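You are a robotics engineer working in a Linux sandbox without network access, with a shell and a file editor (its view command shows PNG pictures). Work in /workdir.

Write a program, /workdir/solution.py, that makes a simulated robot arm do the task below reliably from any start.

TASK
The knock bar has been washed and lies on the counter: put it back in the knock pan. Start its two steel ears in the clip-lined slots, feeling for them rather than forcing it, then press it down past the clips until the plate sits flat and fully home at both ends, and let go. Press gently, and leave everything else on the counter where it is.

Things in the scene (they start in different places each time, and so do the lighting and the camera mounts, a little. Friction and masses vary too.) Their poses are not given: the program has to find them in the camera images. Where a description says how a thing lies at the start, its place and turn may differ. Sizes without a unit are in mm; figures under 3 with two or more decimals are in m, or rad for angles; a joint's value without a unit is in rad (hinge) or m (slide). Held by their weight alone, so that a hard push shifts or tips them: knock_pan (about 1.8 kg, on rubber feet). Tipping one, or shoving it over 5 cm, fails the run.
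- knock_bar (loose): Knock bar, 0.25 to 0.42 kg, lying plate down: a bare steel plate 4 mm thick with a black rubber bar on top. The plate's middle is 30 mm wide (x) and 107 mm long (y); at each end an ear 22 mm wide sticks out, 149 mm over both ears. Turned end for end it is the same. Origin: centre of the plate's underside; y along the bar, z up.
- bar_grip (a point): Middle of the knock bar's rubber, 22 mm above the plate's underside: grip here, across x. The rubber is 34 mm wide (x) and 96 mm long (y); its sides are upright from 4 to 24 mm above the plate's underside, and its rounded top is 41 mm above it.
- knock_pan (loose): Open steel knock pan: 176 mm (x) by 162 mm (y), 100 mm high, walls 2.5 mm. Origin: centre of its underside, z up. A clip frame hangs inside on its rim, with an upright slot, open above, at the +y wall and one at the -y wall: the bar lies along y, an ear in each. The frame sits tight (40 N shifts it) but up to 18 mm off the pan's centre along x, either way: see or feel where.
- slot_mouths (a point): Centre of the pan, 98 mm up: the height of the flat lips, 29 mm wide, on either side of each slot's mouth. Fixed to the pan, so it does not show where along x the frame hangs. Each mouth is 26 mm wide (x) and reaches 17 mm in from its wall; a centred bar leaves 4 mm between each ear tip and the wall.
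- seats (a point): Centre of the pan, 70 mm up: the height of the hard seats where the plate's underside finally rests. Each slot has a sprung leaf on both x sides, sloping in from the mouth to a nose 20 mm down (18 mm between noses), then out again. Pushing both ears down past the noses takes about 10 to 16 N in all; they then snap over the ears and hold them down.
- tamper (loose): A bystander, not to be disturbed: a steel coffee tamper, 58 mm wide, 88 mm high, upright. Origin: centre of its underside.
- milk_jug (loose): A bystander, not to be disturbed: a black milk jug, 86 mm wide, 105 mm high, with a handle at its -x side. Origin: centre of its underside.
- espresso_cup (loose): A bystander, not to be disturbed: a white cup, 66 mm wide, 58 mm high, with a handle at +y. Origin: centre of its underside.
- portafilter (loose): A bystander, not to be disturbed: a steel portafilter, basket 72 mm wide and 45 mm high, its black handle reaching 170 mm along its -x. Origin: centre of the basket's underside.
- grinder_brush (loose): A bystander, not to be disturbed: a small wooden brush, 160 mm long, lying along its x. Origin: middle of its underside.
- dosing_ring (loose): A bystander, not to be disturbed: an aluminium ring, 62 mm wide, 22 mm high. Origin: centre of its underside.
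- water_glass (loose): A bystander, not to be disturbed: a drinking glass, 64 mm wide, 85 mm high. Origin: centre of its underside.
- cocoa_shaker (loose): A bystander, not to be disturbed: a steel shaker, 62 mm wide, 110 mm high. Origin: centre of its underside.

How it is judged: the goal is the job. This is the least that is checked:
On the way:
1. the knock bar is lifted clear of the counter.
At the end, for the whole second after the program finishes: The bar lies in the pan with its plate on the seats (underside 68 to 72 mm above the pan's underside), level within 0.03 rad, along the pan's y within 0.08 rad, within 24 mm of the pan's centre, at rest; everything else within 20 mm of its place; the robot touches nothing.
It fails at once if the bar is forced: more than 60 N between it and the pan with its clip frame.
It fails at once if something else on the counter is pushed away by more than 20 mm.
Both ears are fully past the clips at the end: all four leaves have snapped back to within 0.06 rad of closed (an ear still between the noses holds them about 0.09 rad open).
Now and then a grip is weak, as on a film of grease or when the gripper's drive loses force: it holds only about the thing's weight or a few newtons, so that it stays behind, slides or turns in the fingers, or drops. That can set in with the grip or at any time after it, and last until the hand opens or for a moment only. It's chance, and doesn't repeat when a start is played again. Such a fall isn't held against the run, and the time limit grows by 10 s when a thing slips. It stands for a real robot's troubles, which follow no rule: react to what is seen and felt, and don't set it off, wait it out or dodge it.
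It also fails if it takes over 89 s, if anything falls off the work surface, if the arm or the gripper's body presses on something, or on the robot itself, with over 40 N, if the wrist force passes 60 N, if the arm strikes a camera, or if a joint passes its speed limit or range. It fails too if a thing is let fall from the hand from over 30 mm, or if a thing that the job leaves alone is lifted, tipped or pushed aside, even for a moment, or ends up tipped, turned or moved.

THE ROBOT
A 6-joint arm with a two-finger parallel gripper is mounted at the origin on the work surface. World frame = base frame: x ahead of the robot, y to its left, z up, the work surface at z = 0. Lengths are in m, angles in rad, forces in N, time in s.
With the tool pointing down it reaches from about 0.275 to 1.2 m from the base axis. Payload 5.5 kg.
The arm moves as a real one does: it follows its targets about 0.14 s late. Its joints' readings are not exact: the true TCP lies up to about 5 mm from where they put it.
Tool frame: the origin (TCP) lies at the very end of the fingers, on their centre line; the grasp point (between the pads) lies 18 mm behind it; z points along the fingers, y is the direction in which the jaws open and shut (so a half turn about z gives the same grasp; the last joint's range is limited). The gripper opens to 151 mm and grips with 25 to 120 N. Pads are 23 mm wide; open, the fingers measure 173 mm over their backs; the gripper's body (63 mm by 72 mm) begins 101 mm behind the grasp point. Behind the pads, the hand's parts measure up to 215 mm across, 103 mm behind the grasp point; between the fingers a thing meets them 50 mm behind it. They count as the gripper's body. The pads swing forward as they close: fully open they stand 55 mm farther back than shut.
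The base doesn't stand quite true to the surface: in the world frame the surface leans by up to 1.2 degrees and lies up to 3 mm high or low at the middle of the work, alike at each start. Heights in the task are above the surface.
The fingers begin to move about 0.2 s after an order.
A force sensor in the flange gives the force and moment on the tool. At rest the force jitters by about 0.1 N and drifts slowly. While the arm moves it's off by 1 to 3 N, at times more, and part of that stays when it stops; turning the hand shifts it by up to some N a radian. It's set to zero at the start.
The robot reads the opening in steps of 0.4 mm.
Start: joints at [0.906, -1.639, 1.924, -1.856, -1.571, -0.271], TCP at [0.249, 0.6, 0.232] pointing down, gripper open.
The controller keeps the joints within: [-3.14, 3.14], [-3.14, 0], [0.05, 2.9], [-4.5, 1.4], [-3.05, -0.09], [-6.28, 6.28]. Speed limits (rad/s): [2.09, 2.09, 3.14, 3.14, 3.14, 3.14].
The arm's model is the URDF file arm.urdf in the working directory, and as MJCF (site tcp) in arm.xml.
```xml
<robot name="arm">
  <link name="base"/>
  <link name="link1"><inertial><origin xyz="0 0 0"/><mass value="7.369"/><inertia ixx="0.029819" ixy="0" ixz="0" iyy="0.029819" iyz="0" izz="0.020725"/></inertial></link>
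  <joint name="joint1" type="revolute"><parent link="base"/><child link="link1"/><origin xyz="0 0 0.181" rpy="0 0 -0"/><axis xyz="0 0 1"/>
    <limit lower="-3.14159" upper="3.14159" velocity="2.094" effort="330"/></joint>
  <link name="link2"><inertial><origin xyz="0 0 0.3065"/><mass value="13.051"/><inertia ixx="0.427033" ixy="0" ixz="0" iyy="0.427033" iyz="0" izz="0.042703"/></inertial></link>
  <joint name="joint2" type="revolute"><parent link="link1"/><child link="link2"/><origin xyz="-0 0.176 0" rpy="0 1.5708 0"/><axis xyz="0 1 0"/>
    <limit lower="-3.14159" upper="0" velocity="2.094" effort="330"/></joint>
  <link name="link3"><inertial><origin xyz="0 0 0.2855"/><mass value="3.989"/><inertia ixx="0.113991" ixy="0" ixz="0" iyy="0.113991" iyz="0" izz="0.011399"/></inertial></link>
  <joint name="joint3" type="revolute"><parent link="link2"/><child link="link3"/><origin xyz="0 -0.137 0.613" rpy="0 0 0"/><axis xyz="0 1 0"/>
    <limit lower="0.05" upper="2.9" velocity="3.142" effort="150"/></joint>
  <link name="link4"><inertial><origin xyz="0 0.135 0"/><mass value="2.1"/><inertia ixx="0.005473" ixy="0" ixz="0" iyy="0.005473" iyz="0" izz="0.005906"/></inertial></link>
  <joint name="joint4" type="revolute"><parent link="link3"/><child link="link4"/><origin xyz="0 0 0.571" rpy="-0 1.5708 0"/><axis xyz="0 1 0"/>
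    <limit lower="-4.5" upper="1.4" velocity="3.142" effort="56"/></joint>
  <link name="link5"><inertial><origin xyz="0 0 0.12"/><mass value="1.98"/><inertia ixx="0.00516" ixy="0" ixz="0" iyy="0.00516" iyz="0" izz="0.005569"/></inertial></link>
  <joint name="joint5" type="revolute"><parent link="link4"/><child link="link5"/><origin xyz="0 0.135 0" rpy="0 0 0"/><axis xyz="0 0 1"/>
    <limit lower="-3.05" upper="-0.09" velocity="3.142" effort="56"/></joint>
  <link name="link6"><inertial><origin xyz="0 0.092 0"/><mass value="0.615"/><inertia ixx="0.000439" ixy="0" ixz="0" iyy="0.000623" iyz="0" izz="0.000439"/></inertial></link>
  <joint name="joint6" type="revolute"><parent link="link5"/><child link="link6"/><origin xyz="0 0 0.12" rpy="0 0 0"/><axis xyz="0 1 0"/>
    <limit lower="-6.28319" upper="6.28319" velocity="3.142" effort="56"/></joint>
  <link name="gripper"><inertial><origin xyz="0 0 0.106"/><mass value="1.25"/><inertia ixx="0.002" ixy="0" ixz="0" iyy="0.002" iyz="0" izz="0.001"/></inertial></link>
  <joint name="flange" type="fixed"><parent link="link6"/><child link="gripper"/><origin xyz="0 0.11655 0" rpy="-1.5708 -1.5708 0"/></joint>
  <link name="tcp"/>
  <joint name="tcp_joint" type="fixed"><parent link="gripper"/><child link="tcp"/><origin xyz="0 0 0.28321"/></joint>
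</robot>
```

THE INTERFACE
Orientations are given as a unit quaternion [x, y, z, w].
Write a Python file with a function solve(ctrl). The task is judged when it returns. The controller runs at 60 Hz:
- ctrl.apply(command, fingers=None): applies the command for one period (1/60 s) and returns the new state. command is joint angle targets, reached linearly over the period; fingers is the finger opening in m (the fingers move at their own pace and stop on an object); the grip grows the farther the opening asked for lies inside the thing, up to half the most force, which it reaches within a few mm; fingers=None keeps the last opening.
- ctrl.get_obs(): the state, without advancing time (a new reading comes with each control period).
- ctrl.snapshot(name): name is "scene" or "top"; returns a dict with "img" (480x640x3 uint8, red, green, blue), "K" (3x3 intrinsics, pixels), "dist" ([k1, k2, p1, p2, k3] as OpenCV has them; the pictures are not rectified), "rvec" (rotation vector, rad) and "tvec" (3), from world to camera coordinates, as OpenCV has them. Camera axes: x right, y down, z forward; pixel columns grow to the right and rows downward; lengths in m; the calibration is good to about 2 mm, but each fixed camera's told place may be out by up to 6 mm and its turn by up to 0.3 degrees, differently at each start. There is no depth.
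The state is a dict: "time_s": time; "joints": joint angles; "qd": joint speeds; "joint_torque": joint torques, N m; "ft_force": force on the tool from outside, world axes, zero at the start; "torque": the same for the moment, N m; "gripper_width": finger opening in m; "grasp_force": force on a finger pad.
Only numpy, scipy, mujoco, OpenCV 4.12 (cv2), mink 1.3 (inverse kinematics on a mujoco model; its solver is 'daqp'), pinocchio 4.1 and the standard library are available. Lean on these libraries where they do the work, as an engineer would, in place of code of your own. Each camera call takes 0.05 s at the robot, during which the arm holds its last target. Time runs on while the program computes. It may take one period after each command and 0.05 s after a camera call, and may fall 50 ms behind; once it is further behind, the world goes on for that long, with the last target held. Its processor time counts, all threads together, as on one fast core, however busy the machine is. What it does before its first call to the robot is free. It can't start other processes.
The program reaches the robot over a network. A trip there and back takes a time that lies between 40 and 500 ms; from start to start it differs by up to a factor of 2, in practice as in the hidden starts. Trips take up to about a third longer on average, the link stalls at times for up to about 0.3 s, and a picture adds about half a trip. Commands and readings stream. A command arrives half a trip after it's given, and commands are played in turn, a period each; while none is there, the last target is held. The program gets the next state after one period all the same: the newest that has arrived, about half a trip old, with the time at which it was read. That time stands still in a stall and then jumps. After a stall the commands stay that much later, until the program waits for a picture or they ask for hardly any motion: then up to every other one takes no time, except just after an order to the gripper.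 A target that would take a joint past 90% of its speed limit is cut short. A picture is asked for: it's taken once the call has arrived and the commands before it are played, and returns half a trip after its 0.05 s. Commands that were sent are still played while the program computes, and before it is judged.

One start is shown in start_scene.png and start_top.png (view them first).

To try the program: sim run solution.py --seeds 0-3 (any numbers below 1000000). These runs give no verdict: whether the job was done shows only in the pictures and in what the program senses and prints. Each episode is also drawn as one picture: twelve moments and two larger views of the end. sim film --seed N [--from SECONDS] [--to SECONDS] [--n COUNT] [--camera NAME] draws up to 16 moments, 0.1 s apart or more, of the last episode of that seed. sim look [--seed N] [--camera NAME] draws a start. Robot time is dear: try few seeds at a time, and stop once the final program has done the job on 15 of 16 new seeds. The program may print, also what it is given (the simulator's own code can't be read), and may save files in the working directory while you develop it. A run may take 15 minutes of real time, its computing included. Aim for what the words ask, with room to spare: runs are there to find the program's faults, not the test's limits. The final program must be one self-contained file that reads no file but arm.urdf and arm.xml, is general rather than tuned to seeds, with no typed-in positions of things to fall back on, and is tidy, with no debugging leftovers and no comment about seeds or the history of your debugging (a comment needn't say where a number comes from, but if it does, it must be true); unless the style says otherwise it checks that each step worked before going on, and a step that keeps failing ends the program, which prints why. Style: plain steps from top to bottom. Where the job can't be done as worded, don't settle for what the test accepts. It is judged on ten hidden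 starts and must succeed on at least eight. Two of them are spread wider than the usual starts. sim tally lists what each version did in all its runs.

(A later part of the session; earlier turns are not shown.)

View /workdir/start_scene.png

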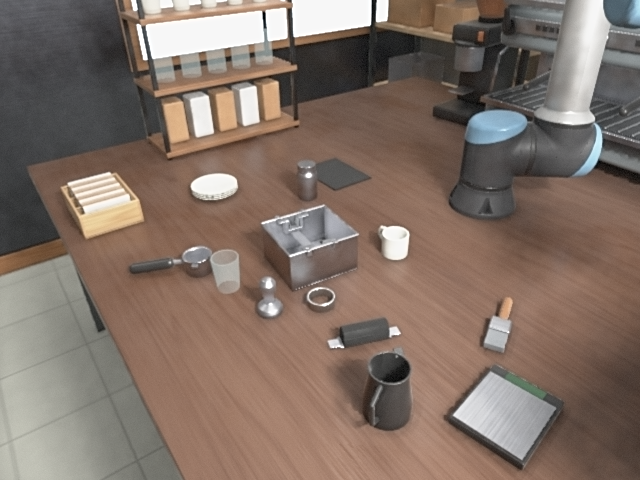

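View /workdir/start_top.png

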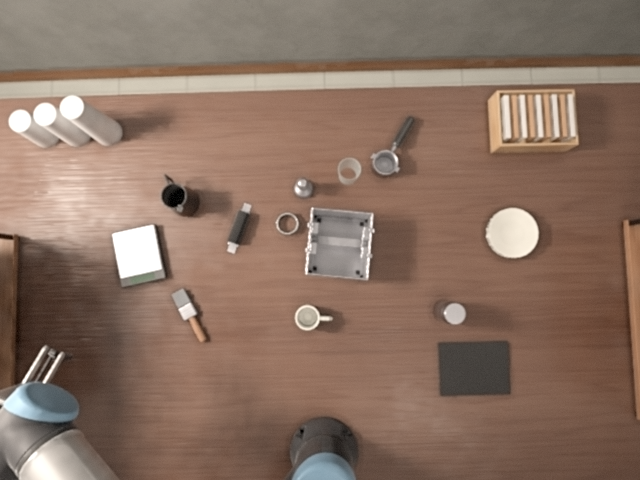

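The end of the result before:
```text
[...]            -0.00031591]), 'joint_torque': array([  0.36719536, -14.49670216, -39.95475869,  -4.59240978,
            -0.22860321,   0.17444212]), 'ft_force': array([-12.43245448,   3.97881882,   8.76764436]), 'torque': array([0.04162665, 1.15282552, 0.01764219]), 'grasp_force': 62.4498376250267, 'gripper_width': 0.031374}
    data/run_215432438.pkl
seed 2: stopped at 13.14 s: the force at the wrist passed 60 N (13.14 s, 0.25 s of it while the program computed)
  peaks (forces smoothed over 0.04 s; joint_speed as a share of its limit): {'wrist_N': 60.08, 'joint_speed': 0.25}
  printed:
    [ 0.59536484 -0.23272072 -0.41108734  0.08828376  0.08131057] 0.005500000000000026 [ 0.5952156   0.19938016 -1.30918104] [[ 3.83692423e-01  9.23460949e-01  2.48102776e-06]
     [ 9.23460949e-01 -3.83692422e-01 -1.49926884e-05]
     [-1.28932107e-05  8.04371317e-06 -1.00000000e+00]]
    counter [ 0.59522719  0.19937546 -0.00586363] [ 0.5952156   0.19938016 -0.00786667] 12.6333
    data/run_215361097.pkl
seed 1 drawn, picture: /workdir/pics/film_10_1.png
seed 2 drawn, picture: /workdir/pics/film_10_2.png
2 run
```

```bash
cd /workdir; cat > dev/show.py <<'E'
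import sys,pickle,numpy as np,mujoco
np.set_printoptions(precision=2,suppress=True,linewidth=200,floatmode='fixed')
m=mujoco.MjModel.from_xml_path('arm.xml');d=mujoco.MjData(m)
def fk(q):
    d.qpos[:]=q;mujoco.mj_kinematics(m,d);return d.site_xpos[0].copy(),d.site_xmat[0].reshape(3,3).copy()
if __name__=='__main__':
  log,shots=pickle.load(open(sys.argv[1],'rb'));a,b,n=float(sys.argv[2]),float(sys.argv[3]),int(sys.argv[4])
  for i,(c,f,o) in enumerate(log):
    if a<=o['time_s']<=b and i%n==0:
        p,R=fk(o['joints']);print(i,'%.2f'%o['time_s'],fk(c)[0]*1e3,p*1e3,'F',o['ft_force'],'Mtool',R.T@o['torque'],'w %.1f g %.0f'%(o['gripper_width']*1e3,o['grasp_force']))
E
python3 dev/show.py data/run_215432438.pkl 12.2 16.2 3; echo;python3 dev/show.py data/run_215361097.pkl 12.1 16.2 2; echo; python3 dev/show.py data/run_215432438.pkl 30 32.5 4
```

```bash
cd /workdir; python3 dev/show.py data/run_215432438.pkl 0 32.5 20; python3 - <<'E'
import pickle,cv2,numpy as np
log,shots=pickle.load(open('data/run_215432438.pkl','rb'))
T=[cv2.resize(s[2]['img'][220:380,130:310,::-1],None,fx=2.6,fy=2.6,interpolation=cv2.INTER_CUBIC) for s in shots[2::2]]
S=[cv2.resize(s[2]['img'][160:340,360:540,::-1],None,fx=2.6,fy=2.6,interpolation=cv2.INTER_CUBIC) for s in shots[3::2]]
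cv2.imwrite('/tmp/z.png',np.vstack([np.hstack(T),np.hstack(S)]))
E
```

View /tmp/z.png

View /workdir/pics/film_10_1.png

```text
672 12.20 [ 598.51 -100.33   -3.73] [ 598.51 -100.32   -1.79] F [-5.66 -0.73  0.12] Mtool [-0.02 -0.03  0.03] w 66.2 g 0
675 12.24 [ 598.51 -100.33   -3.93] [ 598.50 -100.32   -1.95] F [-5.74 -0.99  0.70] Mtool [-0.01 -0.02  0.01] w 66.2 g 0
678 12.29 [ 598.51 -100.33   -4.13] [ 598.50 -100.33   -2.14] F [-5.55 -0.89  0.71] Mtool [-0.02 -0.02  0.03] w 66.2 g 0
681 12.36 [ 598.51 -100.33   -4.33] [ 598.51 -100.32   -2.38] F [-5.63 -0.75  0.45] Mtool [-0.02 -0.02  0.03] w 66.2 g 0
684 12.41 [ 598.51 -100.33   -4.53] [ 598.51 -100.33   -2.57] F [-5.99 -1.09  0.75] Mtool [-0.01 -0.03  0.02] w 66.2 g 0
687 12.47 [ 598.51 -100.33   -4.73] [ 598.50 -100.33   -2.80] F [-5.77 -0.87  0.83] Mtool [-0.02 -0.01  0.02] w 66.2 g 0
690 12.52 [ 598.51 -100.33   -4.93] [ 598.51 -100.33   -3.00] F [-6.02 -0.72  1.00] Mtool [-0.02 -0.02  0.02] w 66.2 g 0
693 12.57 [ 598.51 -100.33   -5.13] [ 598.51 -100.33   -3.19] F [-5.68 -0.88  0.79] Mtool [-0.02 -0.02  0.02] w 66.2 g 0
696 12.62 [ 598.51 -100.33   -5.33] [ 598.50 -100.33   -3.40] F [-5.60 -0.81  0.93] Mtool [-0.02 -0.02  0.01] w 66.2 g 0
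699 12.66 [ 598.51 -100.33   -5.53] [ 598.50 -100.33   -3.56] F [-6.14 -0.80  0.83] Mtool [-0.01 -0.02  0.02] w 66.2 g 0
702 12.71 [ 598.51 -100.33   -5.73] [ 598.50 -100.33   -3.76] F [-5.76 -0.95  1.21] Mtool [-0.02 -0.02  0.02] w 66.2 g 0
705 12.74 [ 598.51 -100.33   -5.93] [ 598.50 -100.33   -3.89] F [-6.07 -1.05  0.98] Mtool [-0.01 -0.02  0.02] w 66.2 g 0
708 12.74 [ 598.51 -100.33   -5.93] [ 598.50 -100.33   -3.89] F [-6.07 -1.05  0.98] Mtool [-0.01 -0.02  0.02] w 66.2 g 0
711 12.78 [ 598.51 -100.33   -6.00] [ 598.51 -100.33   -4.06] F [-6.15 -0.69  0.71] Mtool [-0.02 -0.02  0.02] w 66.2 g 0
714 12.83 [ 598.51 -100.33   -6.20] [ 598.51 -100.33   -4.26] F [-5.88 -0.86  0.49] Mtool [-0.02 -0.01  0.02] w 66.2 g 0
717 12.96 [ 598.51 -100.33   -6.40] [ 598.50 -100.32   -4.76] F [-5.66 -0.74  0.70] Mtool [-0.02 -0.03  0.02] w 66.2 g 0
720 13.00 [ 598.51 -100.33   -6.60] [ 598.54 -100.36   -4.89] F [-7.55 -0.57  5.09] Mtool [ 0.22 -0.66  0.08] w 66.2 g 2
723 13.05 [ 598.51 -100.33   -6.60] [ 598.57 -100.41   -4.97] F [-10.97   1.10  11.33] Mtool [ 0.76 -1.73  0.18] w 66.2 g 5
726 13.12 [ 598.51 -100.33   -6.60] [ 598.62 -100.46   -5.06] F [-14.26   2.78  18.30] Mtool [ 1.40 -3.01  0.31] w 66.2 g 9
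729 13.17 [ 598.51 -100.33   -6.60] [ 598.65 -100.51   -5.11] F [-17.24   4.17  23.70] Mtool [ 1.86 -3.94  0.40] w 66.2 g 12
732 13.22 [ 598.51 -100.33   -6.60] [ 598.68 -100.55   -5.15] F [-19.48   4.68  27.62] Mtool [ 2.26 -4.74  0.48] w 66.2 g 14
735 13.28 [ 598.51 -100.33   -6.60] [ 598.70 -100.57   -5.20] F [-21.85   5.66  32.16] Mtool [ 2.62 -5.52  0.55] w 66.2 g 16
738 13.31 [ 598.51 -100.33   -6.60] [ 598.72 -100.61   -5.24] F [-23.13   6.43  35.64] Mtool [ 2.90 -6.10  0.60] w 66.2 g 18
741 13.36 [ 598.51 -100.33   -6.60] [ 598.74 -100.64   -5.29] F [-25.81   7.42  40.80] Mtool [ 3.33 -7.01  0.70] w 66.2 g 20
744 13.42 [ 598.51 -100.33   -6.60] [ 598.77 -100.68   -5.33] F [-27.92   8.39  44.35] Mtool [ 3.72 -7.70  0.77] w 66.2 g 22
747 13.47 [ 598.51 -100.33   -6.60] [ 598.77 -100.69   -5.34] F [-28.38   8.66  45.72] Mtool [ 3.84 -7.95  0.78] w 66.2 g 23
750 13.51 [ 598.51 -100.33   -6.60] [ 598.78 -100.69   -5.34] F [-28.99   8.94  46.34] Mtool [ 3.89 -8.05  0.78] w 66.2 g 23
753 13.55 [ 598.51 -100.33   -6.60] [ 598.79 -100.69   -5.34] F [-28.87   8.84  46.10] Mtool [ 3.92 -8.10  0.79] w 66.2 g 23
756 13.60 [ 598.51 -100.33   -6.60] [ 598.79 -100.70   -5.34] F [-28.93   8.94  46.41] Mtool [ 3.92 -8.12  0.79] w 66.2 g 23
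759 13.64 [ 598.51 -100.33   -6.60] [ 598.79 -100.70   -5.34] F [-29.05   8.90  46.20] Mtool [ 3.92 -8.13  0.81] w 66.2 g 23
762 13.69 [ 598.51 -100.33   -6.60] [ 598.79 -100.69   -5.34] F [-29.00   8.96  46.36] Mtool [ 3.92 -8.14  0.79] w 66.2 g 23
765 13.72 [ 598.51 -100.33   -6.60] [ 598.79 -100.69   -5.34] F [-29.10   8.99  46.21] Mtool [ 3.93 -8.13  0.79] w 66.2 g 23
768 13.75 [ 598.51 -100.33   -6.60] [ 598.79 -100.70   -5.35] F [-29.12   8.86  46.41] Mtool [ 3.94 -8.13  0.79] w 66.2 g 23
771 13.80 [ 598.51 -100.33   -5.38] [ 598.79 -100.70   -5.34] F [-29.06   9.07  46.45] Mtool [ 3.94 -8.14  0.80] w 66.2 g 23
774 13.88 [ 598.52 -100.34   -2.48] [ 598.79 -100.70   -5.34] F [-28.94   8.69  46.49] Mtool [ 3.92 -8.13  0.80] w 66.2 g 23
777 13.93 [ 598.53 -100.35    0.99] [ 598.78 -100.69   -5.35] F [-29.09   9.10  46.18] Mtool [ 3.93 -8.14  0.80] w 66.2 g 23
780 13.99 [ 598.53 -100.35    3.89] [ 598.79 -100.70   -5.34] F [-28.73   8.86  46.34] Mtool [ 3.94 -8.14  0.80] w 66.2 g 23
783 14.04 [ 598.54 -100.36    5.11] [ 598.78 -100.70   -5.35] F [-28.98   8.90  46.52] Mtool [ 3.94 -8.14  0.78] w 66.2 g 23
786 14.06 [ 598.54 -100.36    5.11] [ 598.79 -100.69   -5.34] F [-28.90   9.01  46.01] Mtool [ 3.93 -8.15  0.80] w 66.2 g 23
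789 14.11 [ 598.54 -100.36    5.11] [ 598.79 -100.70   -5.35] F [-29.09   8.81  46.49] Mtool [ 3.94 -8.14  0.80] w 66.2 g 23
792 14.16 [ 598.54 -100.36    5.11] [ 598.79 -100.70   -5.35] F [-29.06   9.02  46.44] Mtool [ 3.93 -8.14  0.79] w 66.2 g 23
795 14.21 [ 598.54 -100.36    5.11] [ 598.78 -100.69   -5.29] F [-27.24   8.36  42.35] Mtool [ 3.71 -7.46  0.74] w 66.2 g 21
798 14.26 [ 598.54 -100.36    5.11] [ 598.62 -100.49   -4.99] F [-14.49   3.06  14.52] Mtool [ 1.87 -2.91  0.29] w 66.2 g 7
801 14.36 [ 598.54 -100.36    5.11] [ 598.40 -100.26   -2.03] F [-6.37 -0.92 -0.27] Mtool [-0.01 -0.03  0.02] w 66.2 g 0
804 14.42 [ 598.54 -100.36    5.11] [ 598.50 -100.33    0.90] F [-6.16 -0.82 -0.43] Mtool [-0.01 -0.03  0.02] w 66.2 g 0
807 14.47 [ 598.54 -100.36    5.11] [ 598.65 -100.40    2.89] F [-5.96  0.02 -0.09] Mtool [-0.01 -0.02  0.03] w 66.2 g 0
810 14.52 [ 598.54 -100.36    5.11] [ 598.70 -100.42    4.04] F [-6.08 -0.49  0.02] Mtool [-0.02 -0.03  0.03] w 66.2 g 0
813 14.57 [ 598.54 -100.36    5.11] [ 598.67 -100.41    4.62] F [-6.18 -0.76 -0.24] Mtool [-0.01 -0.03  0.02] w 66.2 g 0
816 14.61 [ 598.54 -100.36    5.11] [ 598.64 -100.41    4.86] F [-5.79 -0.62 -0.24] Mtool [-0.02 -0.02  0.03] w 63.5 g 0
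819 14.66 [ 598.54 -100.36    5.11] [ 598.65 -100.47    5.03] F [-5.27 -7.33  2.19] Mtool [-1.83 -0.25  0.03] w 55.6 g 1
822 14.71 [ 598.54 -100.36    5.11] [ 598.75 -100.55    5.21] F [-5.29 -2.10  0.56] Mtool [-0.54 -0.01  0.02] w 47.6 g 1
825 14.74 [ 598.54 -100.36    5.11] [ 598.73 -100.54    5.23] F [-5.67 -2.93  0.90] Mtool [-0.65 -0.06  0.02] w 42.3 g 0
828 14.79 [ 598.54 -100.36    5.11] [ 598.71 -100.54    5.24] F [-5.34 -2.71  0.60] Mtool [-0.56 -0.06  0.01] w 34.4 g 0
831 14.84 [ 598.54 -100.36    5.11] [ 599.21 -100.69    5.76] F [-7.47  0.24  7.36] Mtool [ 0.54 -0.69  0.01] w 31.4 g 61
834 14.89 [ 598.54 -100.36    5.11] [ 599.18 -100.68    5.73] F [-6.73 -0.04  8.84] Mtool [ 0.22 -0.46  0.03] w 31.4 g 61
837 14.96 [ 598.54 -100.36    5.11] [ 599.18 -100.68    5.74] F [-6.65 -0.02  8.88] Mtool [ 0.23 -0.43  0.02] w 31.4 g 61
840 15.01 [ 598.54 -100.36    5.11] [ 599.18 -100.68    5.73] F [-6.78 -0.25  9.03] Mtool [ 0.22 -0.42  0.01] w 31.4 g 61
843 15.05 [ 598.54 -100.36    5.11] [ 599.18 -100.68    5.73] F [-7.06  0.20  9.02] Mtool [ 0.22 -0.43  0.01] w 31.4 g 61
846 15.10 [ 598.54 -100.36    5.11] [ 599.18 -100.68    5.74] F [-6.68 -0.42  9.10] Mtool [ 0.22 -0.42  0.01] w 31.4 g 61
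849 15.15 [ 598.54 -100.36    5.11] [ 599.18 -100.68    5.73] F [-6.87 -0.19  8.79] Mtool [ 0.21 -0.42  0.02] w 31.4 g 61
852 15.20 [ 598.54 -100.36    5.11] [ 599.18 -100.68    5.73] F [-6.63 -0.21  8.99] Mtool [ 0.21 -0.43  0.03] w 31.4 g 61
855 15.28 [ 598.54 -100.36    5.11] [ 599.19 -100.67    5.74] F [-7.06  0.07  8.98] Mtool [ 0.22 -0.43  0.02] w 31.4 g 61
858 15.32 [ 598.54 -100.36    5.11] [ 599.18 -100.68    5.73] F [-6.64 -0.13  9.05] Mtool [ 0.20 -0.43  0.02] w 31.4 g 61
861 15.36 [ 598.54 -100.36    5.11] [ 599.18 -100.68    5.73] F [-6.82 -0.04  8.95] Mtool [ 0.21 -0.42  0.02] w 31.4 g 61
864 15.38 [ 598.54 -100.36    5.11] [ 599.18 -100.68    5.74] F [-6.61 -0.20  9.13] Mtool [ 0.20 -0.42  0.03] w 31.4 g 61
867 15.43 [ 598.54 -100.36    5.11] [ 599.18 -100.68    5.74] F [-6.69 -0.16  9.33] Mtool [ 0.21 -0.42  0.01] w 31.4 g 61
870 15.52 [ 598.54 -100.36    5.11] [ 599.18 -100.67    5.74] F [-6.62 -0.06  8.98] Mtool [ 0.21 -0.43  0.03] w 31.4 g 61
873 15.53 [ 598.54 -100.36    5.11] [ 599.18 -100.68    5.74] F [-6.80 -0.08  8.86] Mtool [ 0.23 -0.43  0.01] w 31.4 g 61
876 15.58 [ 598.54 -100.36    5.11] [ 599.18 -100.67    5.73] F [-6.98 -0.57  9.07] Mtool [ 0.22 -0.41  0.01] w 31.4 g 61
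879 15.63 [ 598.54 -100.36    5.11] [ 599.18 -100.68    5.73] F [-6.73 -0.16  8.79] Mtool [ 0.22 -0.41  0.02] w 31.4 g 61
882 15.68 [ 598.54 -100.36    5.11] [ 599.18 -100.68    5.74] F [-6.84  0.03  9.02] Mtool [ 0.21 -0.42  0.02] w 31.4 g 61
885 15.76 [ 598.54 -100.36    5.11] [ 599.18 -100.68    5.73] F [-6.82 -0.09  8.95] Mtool [ 0.21 -0.42  0.01] w 31.4 g 61
888 15.82 [ 598.54 -100.36    5.11] [ 599.18 -100.68    5.73] F [-6.77  0.15  8.92] Mtool [ 0.22 -0.42  0.02] w 31.4 g 61
891 15.88 [ 598.54 -100.36    5.11] [ 599.18 -100.68    5.73] F [-6.67 -0.14  8.93] Mtool [ 0.22 -0.41  0.02] w 31.4 g 61
894 15.91 [ 598.54 -100.36    5.11] [ 599.18 -100.68    5.74] F [-6.79  0.31  9.00] Mtool [ 0.22 -0.42  0.01] w 31.4 g 61
897 15.96 [ 598.54 -100.36    5.11] [ 599.18 -100.68    5.74] F [-7.07 -0.12  9.18] Mtool [ 0.21 -0.42  0.03] w 31.4 g 61
900 16.01 [ 598.54 -100.36    5.11] [ 599.18 -100.67    5.73] F [-6.86 -0.19  9.06] Mtool [ 0.22 -0.42  0.02] w 31.4 g 61
903 16.07 [ 598.54 -100.36    5.11] [ 599.19 -100.68    5.74] F [-6.91 -0.01  8.98] Mtool [ 0.22 -0.42  0.00] w 31.4 g 61
906 16.12 [ 598.54 -100.36    6.36] [ 599.18 -100.68    5.74] F [-6.86 -0.01  8.85] Mtool [ 0.22 -0.42  0.01] w 31.4 g 61
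909 16.16 [ 598.54 -100.36    9.91] [ 599.18 -100.68    5.74] F [-6.74 -0.11  8.80] Mtool [ 0.21 -0.42  0.01] w 31.4 g 61

654 12.10 [595.22 199.38  -5.80] [595.22 199.38  -3.95] F [-1.25 -1.45  0.34] Mtool [-0.02  0.03  0.02] w 66.2 g 0
656 12.13 [595.22 199.38  -5.93] [595.21 199.38  -4.08] F [-1.39 -1.34 -0.02] Mtool [-0.01  0.02  0.02] w 66.2 g 0
658 12.16 [595.22 199.38  -6.07] [595.22 199.38  -4.17] F [-1.50 -1.28  0.20] Mtool [-0.01  0.03  0.03] w 66.2 g 0
660 12.18 [595.22 199.38  -6.20] [595.23 199.38  -4.22] F [-1.32 -1.14  0.21] Mtool [-0.00  0.01  0.04] w 66.2 g 0
662 12.21 [595.22 199.38  -6.33] [595.22 199.38  -4.36] F [-1.18 -1.55  0.16] Mtool [-0.01  0.01  0.03] w 66.2 g 0
664 12.24 [595.22 199.38  -6.47] [595.22 199.38  -4.50] F [-1.23 -1.56  0.16] Mtool [-0.01  0.02  0.03] w 66.2 g 0
666 12.28 [595.22 199.38  -6.60] [595.21 199.38  -4.63] F [-1.52 -1.72  0.45] Mtool [-0.01  0.01  0.03] w 66.2 g 0
668 12.34 [595.22 199.38  -6.73] [595.22 199.38  -4.89] F [-1.36 -1.51  0.28] Mtool [-0.01  0.01  0.03] w 66.2 g 0
670 12.38 [595.22 199.38  -6.87] [595.21 199.38  -5.03] F [-1.37 -1.22  0.28] Mtool [-0.01  0.03  0.03] w 66.2 g 0
672 12.41 [595.22 199.38  -7.00] [595.21 199.38  -5.14] F [-1.69 -1.24  0.29] Mtool [-0.01  0.02  0.02] w 66.2 g 0
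674 12.44 [595.22 199.38  -7.13] [595.21 199.37  -5.24] F [-1.24 -1.57  0.19] Mtool [-0.00  0.01  0.02] w 66.2 g 0
676 12.47 [595.22 199.38  -7.27] [595.21 199.38  -5.33] F [-1.61 -1.55  0.35] Mtool [-0.02  0.01  0.03] w 66.2 g 0
678 12.51 [595.22 199.38  -7.40] [595.22 199.38  -5.42] F [-1.46 -1.70  0.51] Mtool [-0.01  0.02  0.02] w 66.2 g 0
680 12.55 [595.22 199.38  -7.53] [595.22 199.38  -5.56] F [-1.49 -1.84  0.20] Mtool [-0.00  0.01  0.03] w 66.2 g 0
682 12.58 [595.22 199.38  -7.67] [595.22 199.38  -5.68] F [-1.54 -1.69  0.24] Mtool [-0.01  0.02  0.03] w 66.2 g 0
684 12.62 [595.22 199.38  -7.80] [595.22 199.38  -5.81] F [-1.37 -1.48  0.80] Mtool [-0.02  0.01  0.04] w 66.2 g 0
686 12.65 [595.22 199.38  -7.87] [595.25 199.37  -5.90] F [-3.74 -1.81  5.02] Mtool [-0.05 -0.76  0.10] w 66.2 g 2
688 12.67 [595.22 199.38  -7.87] [595.27 199.36  -5.93] F [-5.09 -1.94  7.10] Mtool [-0.03 -1.20  0.14] w 66.2 g 3
690 12.70 [595.22 199.38  -7.87] [595.29 199.35  -5.98] F [-6.87 -2.24 11.43] Mtool [ 0.02 -1.99  0.23] w 66.2 g 5
692 12.73 [595.22 199.38  -7.87] [595.31 199.34  -6.02] F [-9.08 -2.04 14.70] Mtool [ 0.05 -2.79  0.30] w 66.2 g 7
694 12.77 [595.22 199.38  -7.87] [595.33 199.33  -6.06] F [-10.99  -1.93  18.61] Mtool [ 0.07 -3.55  0.37] w 66.2 g 9
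696 12.79 [595.22 199.38  -7.87] [595.35 199.32  -6.09] F [-12.67  -2.16  21.19] Mtool [ 0.08 -4.12  0.44] w 66.2 g 10
698 12.79 [595.22 199.38  -7.87] [595.35 199.32  -6.09] F [-12.67  -2.16  21.19] Mtool [ 0.08 -4.12  0.44] w 66.2 g 10
700 12.81 [595.22 199.38  -7.87] [595.35 199.31  -6.11] F [-13.61  -2.17  23.17] Mtool [ 0.11 -4.51  0.48] w 66.2 g 11
702 12.84 [595.22 199.38  -7.87] [595.38 199.29  -6.14] F [-15.17  -2.10  26.77] Mtool [ 0.11 -5.28  0.54] w 66.2 g 13
704 12.88 [595.22 199.38  -7.87] [595.40 199.28  -6.18] F [-17.58  -2.36  30.38] Mtool [ 0.14 -6.03  0.61] w 66.2 g 15

1560 30.00 [418.27 257.86 106.78] [417.94 257.80 108.60] F [-9.85  5.89 -3.54] Mtool [-0.02 -0.03  0.15] w 31.4 g 61
1564 30.07 [418.27 257.86 106.51] [417.95 257.80 108.34] F [-10.16   5.67  -3.09] Mtool [-0.02 -0.04  0.17] w 31.4 g 61
1568 30.18 [418.27 257.86 106.24] [417.94 257.80 107.90] F [-10.31   6.05  -3.30] Mtool [-0.02 -0.03  0.16] w 31.4 g 61
1572 30.23 [418.27 257.86 105.98] [417.95 257.80 107.71] F [-9.92  5.63 -3.31] Mtool [-0.02 -0.04  0.15] w 31.4 g 61
1576 30.29 [418.27 257.86 105.71] [417.94 257.80 107.45] F [-10.06   5.56  -2.95] Mtool [-0.01 -0.04  0.15] w 31.4 g 61
1580 30.36 [418.27 257.86 105.44] [417.94 257.80 107.19] F [-10.02   6.07  -3.43] Mtool [-0.01 -0.03  0.14] w 31.4 g 61
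1584 30.43 [418.27 257.86 105.18] [417.94 257.80 106.93] F [-9.55  5.66 -3.44] Mtool [-0.02 -0.03  0.16] w 31.4 g 61
1588 30.49 [418.27 257.86 104.91] [417.94 257.80 106.67] F [-9.75  6.05 -3.86] Mtool [-0.01 -0.04  0.15] w 31.4 g 61
1592 30.57 [418.27 257.86 104.64] [417.94 257.80 106.37] F [-9.89  5.83 -3.36] Mtool [-0.01 -0.04  0.15] w 31.4 g 61
1596 30.64 [418.27 257.86 104.38] [417.94 257.80 106.07] F [-10.15   5.89  -3.15] Mtool [-0.01 -0.03  0.15] w 31.4 g 61
1600 30.71 [418.27 257.86 104.11] [417.94 257.79 105.80] F [-10.21   6.04  -3.02] Mtool [-0.02 -0.04  0.15] w 31.4 g 61
1604 30.73 [418.27 257.86 103.84] [417.94 257.80 105.73] F [-9.99  5.99 -3.34] Mtool [-0.00 -0.05  0.14] w 31.4 g 61
1608 30.78 [418.27 257.86 103.58] [417.94 257.80 105.50] F [-10.23   6.16  -3.01] Mtool [-0.02 -0.04  0.15] w 31.4 g 61
1612 30.91 [418.27 257.86 103.31] [417.94 257.80 105.01] F [-9.64  5.83 -3.24] Mtool [-0.01 -0.04  0.15] w 31.4 g 61
1616 30.94 [418.27 257.86 103.04] [417.94 257.80 104.87] F [-9.96  5.90 -3.76] Mtool [-0.02 -0.03  0.15] w 31.4 g 61
1620 31.00 [418.27 257.86 102.78] [417.94 257.80 104.64] F [-9.79  5.69 -3.26] Mtool [-0.03 -0.04  0.14] w 31.4 g 61
1624 31.12 [418.27 257.86 102.51] [417.94 257.80 104.18] F [-10.05   5.77  -3.47] Mtool [-0.04 -0.04  0.15] w 31.4 g 61
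1628 31.16 [418.27 257.86 102.24] [417.93 257.80 104.00] F [-10.11   5.74  -3.67] Mtool [-0.02 -0.02  0.15] w 31.4 g 61
1632 31.22 [418.27 257.86 101.98] [417.94 257.80 103.77] F [-10.13   5.96  -2.83] Mtool [-0.03 -0.04  0.15] w 31.4 g 61
1636 31.30 [418.27 257.86 101.71] [417.99 257.82 103.49] F [-10.26   5.30  -1.55] Mtool [-0.12 -0.09  0.13] w 31.4 g 61
1640 31.37 [418.27 257.86 101.44] [418.06 257.83 103.29] F [-10.45   5.67  -0.33] Mtool [-0.20 -0.16  0.11] w 31.4 g 61
1644 31.45 [418.27 257.86 101.38] [418.15 257.85 103.06] F [-11.09   4.93   1.14] Mtool [-0.31 -0.23  0.09] w 31.4 g 61
1648 31.48 [418.27 257.86 101.38] [418.19 257.86 102.97] F [-10.87   5.35   1.75] Mtool [-0.35 -0.24  0.10] w 31.4 g 62
1652 31.55 [418.27 257.86 101.38] [418.26 257.88 102.78] F [-10.96   4.68   2.88] Mtool [-0.44 -0.29  0.08] w 31.4 g 62
1656 31.59 [418.27 257.86 101.38] [418.31 257.90 102.66] F [-11.17   4.95   3.52] Mtool [-0.50 -0.31  0.08] w 31.4 g 62
1660 31.65 [418.27 257.86 101.38] [418.37 257.91 102.50] F [-11.57   4.72   4.78] Mtool [-0.57 -0.36  0.05] w 31.4 g 62
1664 31.76 [418.27 257.86 101.38] [418.49 257.94 102.20] F [-11.44   4.57   6.61] Mtool [-0.73 -0.44  0.04] w 31.4 g 62
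1668 31.82 [418.27 257.86 101.38] [418.56 257.95 102.04] F [-12.06   4.20   7.83] Mtool [-0.82 -0.48  0.02] w 31.4 g 62
1672 31.88 [418.27 257.86 101.38] [418.61 257.97 101.93] F [-12.26   4.00   8.13] Mtool [-0.88 -0.54  0.00] w 31.4 g 62
1676 31.98 [418.27 257.86 101.38] [418.64 257.97 101.87] F [-12.24   4.25   8.79] Mtool [-0.98 -0.54 -0.01] w 31.4 g 62
1680 32.02 [418.27 257.86 101.38] [418.65 257.97 101.86] F [-12.25   4.14   8.40] Mtool [-1.00 -0.53 -0.02] w 31.4 g 62
1684 32.08 [418.27 257.86 101.38] [418.65 257.97 101.85] F [-12.21   4.01   8.66] Mtool [-1.01 -0.55 -0.01] w 31.4 g 62
1688 32.16 [418.27 257.86 101.38] [418.65 257.98 101.85] F [-12.57   3.77   8.63] Mtool [-1.03 -0.53 -0.01] w 31.4 g 62
1692 32.23 [418.27 257.86 101.38] [418.65 257.97 101.85] F [-12.33   3.93   8.82] Mtool [-1.03 -0.53 -0.01] w 31.4 g 62
1696 32.31 [418.27 257.86 101.38] [418.65 257.97 101.85] F [-12.33   4.11   8.77] Mtool [-1.02 -0.54 -0.03] w 31.4 g 62
1700 32.38 [418.27 257.86 101.38] [418.65 257.97 101.85] F [-12.15   4.21   8.67] Mtool [-1.02 -0.54 -0.03] w 31.4 g 62
1704 32.44 [418.27 257.86 101.38] [418.65 257.98 101.85] F [-12.50   3.72   8.61] Mtool [-1.02 -0.54 -0.03] w 31.4 g 62
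1708 32.47 [418.27 257.86 101.38] [418.65 257.97 101.84] F [-12.39   4.13   8.89] Mtool [-1.02 -0.54 -0.02] w 31.4 g 62
```

```text
0 0.97 [249.44 600.22 232.01] [249.41 600.26 232.01] F [-0.03 -0.15 -0.26] Mtool [-0.00  0.00  0.01] w 150.8 g 0
20 1.27 [257.28 584.48 231.29] [249.41 600.25 232.01] F [-0.10 -0.20  0.40] Mtool [-0.00  0.00 -0.01] w 150.8 g 0
40 1.63 [277.59 543.73 229.43] [251.60 595.89 231.80] F [-0.69  1.59 -0.37] Mtool [ 0.07  0.07 -0.00] w 134.2 g 0
60 1.99 [307.77 483.15 226.66] [266.84 565.49 230.44] F [-0.80  0.99 -0.28] Mtool [ 0.05  0.06 -0.01] w 71.1 g 0
80 2.35 [345.25 407.94 223.22] [294.99 509.32 227.93] F [-0.78  0.82  0.66] Mtool [ 0.04  0.02 -0.01] w 66.2 g 0
100 2.63 [387.44 323.27 219.35] [324.23 450.91 225.30] F [-0.96  0.13  0.72] Mtool [ 0.04  0.01 -0.01] w 66.2 g 0
120 2.99 [431.76 234.32 215.29] [367.40 364.75 221.43] F [-3.18 -0.67 -0.30] Mtool [ 0.01  0.00 -0.00] w 66.2 g 0
140 3.35 [475.63 146.28 211.27] [413.83 271.58 217.05] F [-4.36 -1.95 -0.63] Mtool [ 0.02 -0.02  0.00] w 66.2 g 0
160 3.60 [516.46  64.33 207.52] [446.44 206.18 214.03] F [-3.39 -1.13 -2.06] Mtool [-0.01 -0.02  0.00] w 66.2 g 0
180 4.03 [551.68  -6.35 204.29] [500.71  97.09 209.07] F [-6.07 -0.50 -0.78] Mtool [-0.03 -0.04  0.01] w 66.2 g 0
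200 4.35 [578.70 -60.58 201.82] [537.44  23.02 205.70] F [-3.92 -1.41  1.08] Mtool [-0.05 -0.03  0.00] w 66.2 g 0
220 4.67 [594.94 -93.16 200.33] [567.46 -37.56 202.92] F [-4.74 -2.44 -0.62] Mtool [-0.08 -0.01  0.01] w 66.2 g 0
240 5.01 [ 598.51 -100.33  195.22] [588.31 -79.76 200.93] F [-6.22 -0.76  0.36] Mtool [-0.04 -0.03  0.02] w 66.2 g 0
260 5.33 [ 598.51 -100.33  130.83] [597.64 -98.59 200.02] F [-6.19 -0.88  0.06] Mtool [-0.09 -0.01  0.01] w 66.2 g 0
280 5.66 [ 598.51 -100.33   48.11] [ 598.97 -100.53  170.40] F [-5.24 -0.95  1.19] Mtool [-0.00 -0.03  0.02] w 66.2 g 0
300 6.02 [ 598.51 -100.33   18.00] [ 598.88 -100.51   83.65] F [-5.87  0.22 -0.10] Mtool [-0.02 -0.03  0.02] w 66.2 g 0
320 6.35 [ 598.51 -100.33   18.00] [ 598.23 -100.21   23.69] F [-6.30 -1.08 -1.71] Mtool [-0.01 -0.02  0.02] w 66.2 g 0
340 6.67 [ 598.51 -100.33   17.47] [ 598.48 -100.31   18.03] F [-5.42 -0.92  0.13] Mtool [-0.02 -0.01  0.02] w 66.2 g 0
360 7.00 [ 598.51 -100.33   16.13] [ 598.52 -100.33   17.86] F [-5.51 -0.69  0.39] Mtool [-0.03 -0.02  0.01] w 66.2 g 0
380 7.33 [ 598.51 -100.33   14.80] [ 598.51 -100.33   16.78] F [-5.75 -1.06  0.45] Mtool [-0.00 -0.02  0.03] w 66.2 g 0
400 7.67 [ 598.51 -100.33   13.60] [ 598.50 -100.32   15.44] F [-5.79 -1.25  0.39] Mtool [-0.02 -0.01  0.00] w 66.2 g 0
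420 7.99 [ 598.51 -100.33   12.27] [ 598.50 -100.33   14.16] F [-5.46 -0.88  0.96] Mtool [-0.02 -0.01  0.02] w 66.2 g 0
440 8.36 [ 598.51 -100.33   11.00] [ 598.51 -100.33   12.89] F [-5.63 -1.17  0.40] Mtool [-0.02 -0.02  0.02] w 66.2 g 0
460 8.68 [ 598.51 -100.33    9.67] [ 598.50 -100.32   11.64] F [-5.97 -0.89  0.39] Mtool [-0.03 -0.03  0.02] w 66.2 g 0
480 8.97 [ 598.51 -100.33    8.47] [ 598.51 -100.33   10.44] F [-6.23 -0.82  0.24] Mtool [-0.02 -0.02  0.02] w 66.2 g 0
500 9.35 [ 598.51 -100.33    7.13] [ 598.51 -100.33    8.94] F [-5.92 -0.97  0.45] Mtool [-0.01 -0.02  0.01] w 66.2 g 0
520 9.66 [ 598.51 -100.33    6.00] [ 598.51 -100.33    7.71] F [-6.10 -1.05  0.72] Mtool [-0.03 -0.01  0.02] w 66.2 g 0
540 10.00 [ 598.51 -100.33    4.73] [ 598.52 -100.33    6.70] F [-5.83 -0.78  0.24] Mtool [-0.01 -0.02  0.03] w 66.2 g 0
560 10.34 [ 598.51 -100.33    3.53] [ 598.50 -100.33    5.37] F [-5.40 -0.94  0.38] Mtool [-0.03 -0.01  0.03] w 66.2 g 0
580 10.67 [ 598.51 -100.33    2.20] [ 598.50 -100.33    4.12] F [-5.74 -0.69  0.53] Mtool [-0.02 -0.01  0.02] w 66.2 g 0
600 11.00 [ 598.51 -100.33    0.87] [ 598.51 -100.33    2.81] F [-5.62 -1.20  0.31] Mtool [-0.01 -0.02  0.02] w 66.2 g 0
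620 11.32 [ 598.51 -100.33   -0.40] [ 598.50 -100.33    1.62] F [-5.42 -0.93  0.30] Mtool [-0.02 -0.02  0.03] w 66.2 g 0
640 11.68 [ 598.51 -100.33   -1.60] [ 598.51 -100.32    0.21] F [-5.72 -1.33  0.10] Mtool [-0.02 -0.02  0.02] w 66.2 g 0
660 12.02 [ 598.51 -100.33   -2.93] [ 598.51 -100.33   -1.06] F [-5.39 -1.19  0.31] Mtool [-0.02 -0.02  0.03] w 66.2 g 0
680 12.34 [ 598.51 -100.33   -4.27] [ 598.50 -100.33   -2.32] F [-5.62 -1.22  0.25] Mtool [-0.03 -0.02  0.02] w 66.2 g 0
700 12.68 [ 598.51 -100.33   -5.60] [ 598.51 -100.33   -3.62] F [-5.62 -0.57  1.02] Mtool [-0.03 -0.01  0.02] w 66.2 g 0
720 13.00 [ 598.51 -100.33   -6.60] [ 598.54 -100.36   -4.89] F [-7.55 -0.57  5.09] Mtool [ 0.22 -0.66  0.08] w 66.2 g 2
740 13.34 [ 598.51 -100.33   -6.60] [ 598.73 -100.63   -5.28] F [-24.91   7.43  39.06] Mtool [ 3.19 -6.71  0.66] w 66.2 g 19
760 13.66 [ 598.51 -100.33   -6.60] [ 598.79 -100.70   -5.34] F [-29.11   8.97  46.35] Mtool [ 3.92 -8.13  0.81] w 66.2 g 23
780 13.99 [ 598.53 -100.35    3.89] [ 598.79 -100.70   -5.34] F [-28.73   8.86  46.34] Mtool [ 3.94 -8.14  0.80] w 66.2 g 23
800 14.34 [ 598.54 -100.36    5.11] [ 598.40 -100.26   -2.81] F [-6.28 -0.81 -0.11] Mtool [-0.01 -0.03  0.03] w 66.2 g 0
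820 14.68 [ 598.54 -100.36    5.11] [ 598.74 -100.55    5.15] F [-5.09  0.10 -0.37] Mtool [0.14 0.08 0.02] w 52.9 g 0
840 15.01 [ 598.54 -100.36    5.11] [ 599.18 -100.68    5.73] F [-6.78 -0.25  9.03] Mtool [ 0.22 -0.42  0.01] w 31.4 g 61
860 15.36 [ 598.54 -100.36    5.11] [ 599.18 -100.68    5.73] F [-6.82 -0.04  8.95] Mtool [ 0.21 -0.42  0.02] w 31.4 g 61
880 15.65 [ 598.54 -100.36    5.11] [ 599.18 -100.68    5.73] F [-6.71 -0.13  8.95] Mtool [ 0.21 -0.43  0.03] w 31.4 g 61
900 16.01 [ 598.54 -100.36    5.11] [ 599.18 -100.67    5.73] F [-6.86 -0.19  9.06] Mtool [ 0.22 -0.42  0.02] w 31.4 g 61
920 16.36 [ 598.54 -100.36   38.00] [ 599.18 -100.68    5.73] F [-6.82 -0.15  8.91] Mtool [ 0.22 -0.42  0.02] w 31.4 g 61
940 16.65 [ 598.54 -100.36  112.22] [ 597.85 -100.05   16.75] F [-5.82 -1.13 -5.36] Mtool [-0.03 -0.03  0.02] w 31.4 g 61
960 16.93 [ 598.54 -100.36  145.11] [ 598.41 -100.29   70.64] F [-4.89 -0.89 -3.03] Mtool [-0.02 -0.03  0.02] w 31.4 g 61
980 17.34 [ 598.54 -100.36  145.11] [ 598.75 -100.44  140.42] F [-5.81 -1.58 -3.98] Mtool [-0.02 -0.03  0.02] w 31.4 g 61
1000 17.69 [ 598.50 -100.28  145.11] [ 598.26 -100.21  144.73] F [-5.55 -0.58 -4.32] Mtool [-0.03 -0.04  0.03] w 31.4 g 61
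1020 17.97 [583.91 -71.29 144.30] [ 598.24 -100.21  144.75] F [-5.49 -0.64 -3.98] Mtool [-0.02 -0.03  0.03] w 31.4 g 61
1040 18.29 [549.79  -3.48 142.41] [593.46 -90.63 144.51] F [-5.02 -1.94 -4.16] Mtool [-0.24  0.04  0.02] w 31.4 g 61
1060 18.65 [506.15  83.23 139.99] [565.88 -35.42 143.02] F [-8.27  2.36 -4.28] Mtool [ 0.52 -0.27  0.05] w 31.4 g 61
1080 18.98 [463.01 168.95 137.59] [533.99  28.34 141.28] F [-8.24  1.80 -3.57] Mtool [-0.07  0.04  0.06] w 31.4 g 61
1100 19.34 [430.39 233.76 135.78] [485.49 124.92 138.57] F [-10.32   2.47  -4.47] Mtool [-0.00 -0.06  0.11] w 31.4 g 61
1120 19.67 [418.27 257.86 135.11] [447.01 200.90 136.39] F [-12.42   3.83  -3.18] Mtool [ 0.01 -0.17  0.12] w 31.4 g 61
1140 19.93 [418.27 257.86 135.11] [425.56 242.96 135.20] F [-10.73   5.50  -4.08] Mtool [-0.01 -0.25  0.14] w 31.4 g 61
1160 21.40 [418.27 257.86 135.11] [417.95 257.80 134.78] F [-9.78  5.63 -4.01] Mtool [-0.01 -0.04  0.15] w 31.4 g 61
1180 21.68 [418.27 257.86 135.11] [417.95 257.80 134.78] F [-9.95  5.38 -3.94] Mtool [-0.02 -0.04  0.16] w 31.4 g 61
1200 22.07 [418.27 257.86 135.11] [418.15 257.85 134.77] F [-8.85  5.40 -4.16] Mtool [-0.55 -0.03  0.16] w 31.4 g 61
1220 22.36 [418.27 257.86 135.11] [417.61 257.75 134.43] F [-11.71   4.73  -5.38] Mtool [-1.43 -0.02  0.17] w 31.4 g 61
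1240 23.64 [418.27 257.86 135.11] [417.88 257.80 134.64] F [-11.03   5.40  -5.15] Mtool [-1.40 -0.02  0.17] w 31.4 g 61
1260 24.05 [418.27 257.86 135.11] [417.99 257.80 134.77] F [-10.51   5.72  -5.29] Mtool [-1.31 -0.01  0.18] w 31.4 g 61
1280 24.38 [418.27 257.86 135.11] [417.93 257.84 134.63] F [-11.13   5.01  -6.30] Mtool [-1.97 -0.01  0.18] w 31.4 g 61
1300 25.70 [418.27 257.86 135.11] [417.89 257.82 134.55] F [-11.19   5.12  -6.66] Mtool [-2.26 -0.02  0.18] w 31.4 g 61
1320 26.05 [418.27 257.86 135.11] [417.85 257.84 134.52] F [-11.04   5.09  -6.62] Mtool [-2.28 -0.01  0.19] w 31.4 g 61
1340 26.38 [418.27 257.86 135.11] [417.79 257.68 134.58] F [-10.29   5.80  -6.09] Mtool [-1.55  0.00  0.18] w 31.4 g 61
1360 26.72 [418.27 257.86 125.40] [418.00 257.79 134.74] F [-11.47   5.51  -4.34] Mtool [-0.66 -0.01  0.17] w 31.4 g 61
1380 27.01 [418.27 257.86 117.11] [418.41 257.91 134.42] F [-9.71  6.24 -2.58] Mtool [ 0.05 -0.04  0.16] w 31.4 g 61
1400 27.38 [418.27 257.86 117.11] [417.79 257.77 118.47] F [-10.09   6.20  -3.76] Mtool [-0.04 -0.03  0.16] w 31.4 g 61
1420 27.71 [418.27 257.86 116.11] [417.93 257.80 116.80] F [-9.99  5.75 -3.39] Mtool [-0.02 -0.04  0.15] w 31.4 g 61
1440 28.02 [418.27 257.86 114.78] [417.95 257.80 116.49] F [-10.23   5.82  -3.09] Mtool [-0.03 -0.02  0.15] w 31.4 g 61
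1460 28.35 [418.27 257.86 113.44] [417.95 257.80 115.20] F [-9.72  5.69 -3.29] Mtool [-0.01 -0.02  0.15] w 31.4 g 61
1480 28.64 [418.27 257.86 112.11] [417.94 257.80 114.03] F [-9.77  5.16 -3.43] Mtool [-0.01 -0.03  0.15] w 31.4 g 61
1500 28.96 [418.27 257.86 110.78] [417.95 257.80 112.77] F [-9.81  5.80 -3.32] Mtool [-0.02 -0.03  0.15] w 31.4 g 61
1520 29.37 [418.27 257.86 109.44] [417.94 257.80 111.13] F [-10.27   6.26  -3.36] Mtool [-0.01 -0.03  0.16] w 31.4 g 61
1540 29.70 [418.27 257.86 108.11] [417.94 257.80 109.80] F [-9.94  5.89 -3.53] Mtool [-0.02 -0.02  0.14] w 31.4 g 61
1560 30.00 [418.27 257.86 106.78] [417.94 257.80 108.60] F [-9.85  5.89 -3.54] Mtool [-0.02 -0.03  0.15] w 31.4 g 61
1580 30.36 [418.27 257.86 105.44] [417.94 257.80 107.19] F [-10.02   6.07  -3.43] Mtool [-0.01 -0.03  0.14] w 31.4 g 61
1600 30.71 [418.27 257.86 104.11] [417.94 257.79 105.80] F [-10.21   6.04  -3.02] Mtool [-0.02 -0.04  0.15] w 31.4 g 61
1620 31.00 [418.27 257.86 102.78] [417.94 257.80 104.64] F [-9.79  5.69 -3.26] Mtool [-0.03 -0.04  0.14] w 31.4 g 61
1640 31.37 [418.27 257.86 101.44] [418.06 257.83 103.29] F [-10.45   5.67  -0.33] Mtool [-0.20 -0.16  0.11] w 31.4 g 61
1660 31.65 [418.27 257.86 101.38] [418.37 257.91 102.50] F [-11.57   4.72   4.78] Mtool [-0.57 -0.36  0.05] w 31.4 g 62
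1680 32.02 [418.27 257.86 101.38] [418.65 257.97 101.86] F [-12.25   4.14   8.40] Mtool [-1.00 -0.53 -0.02] w 31.4 g 62
1700 32.38 [418.27 257.86 101.38] [418.65 257.97 101.85] F [-12.15   4.21   8.67] Mtool [-1.02 -0.54 -0.03] w 31.4 g 62
```

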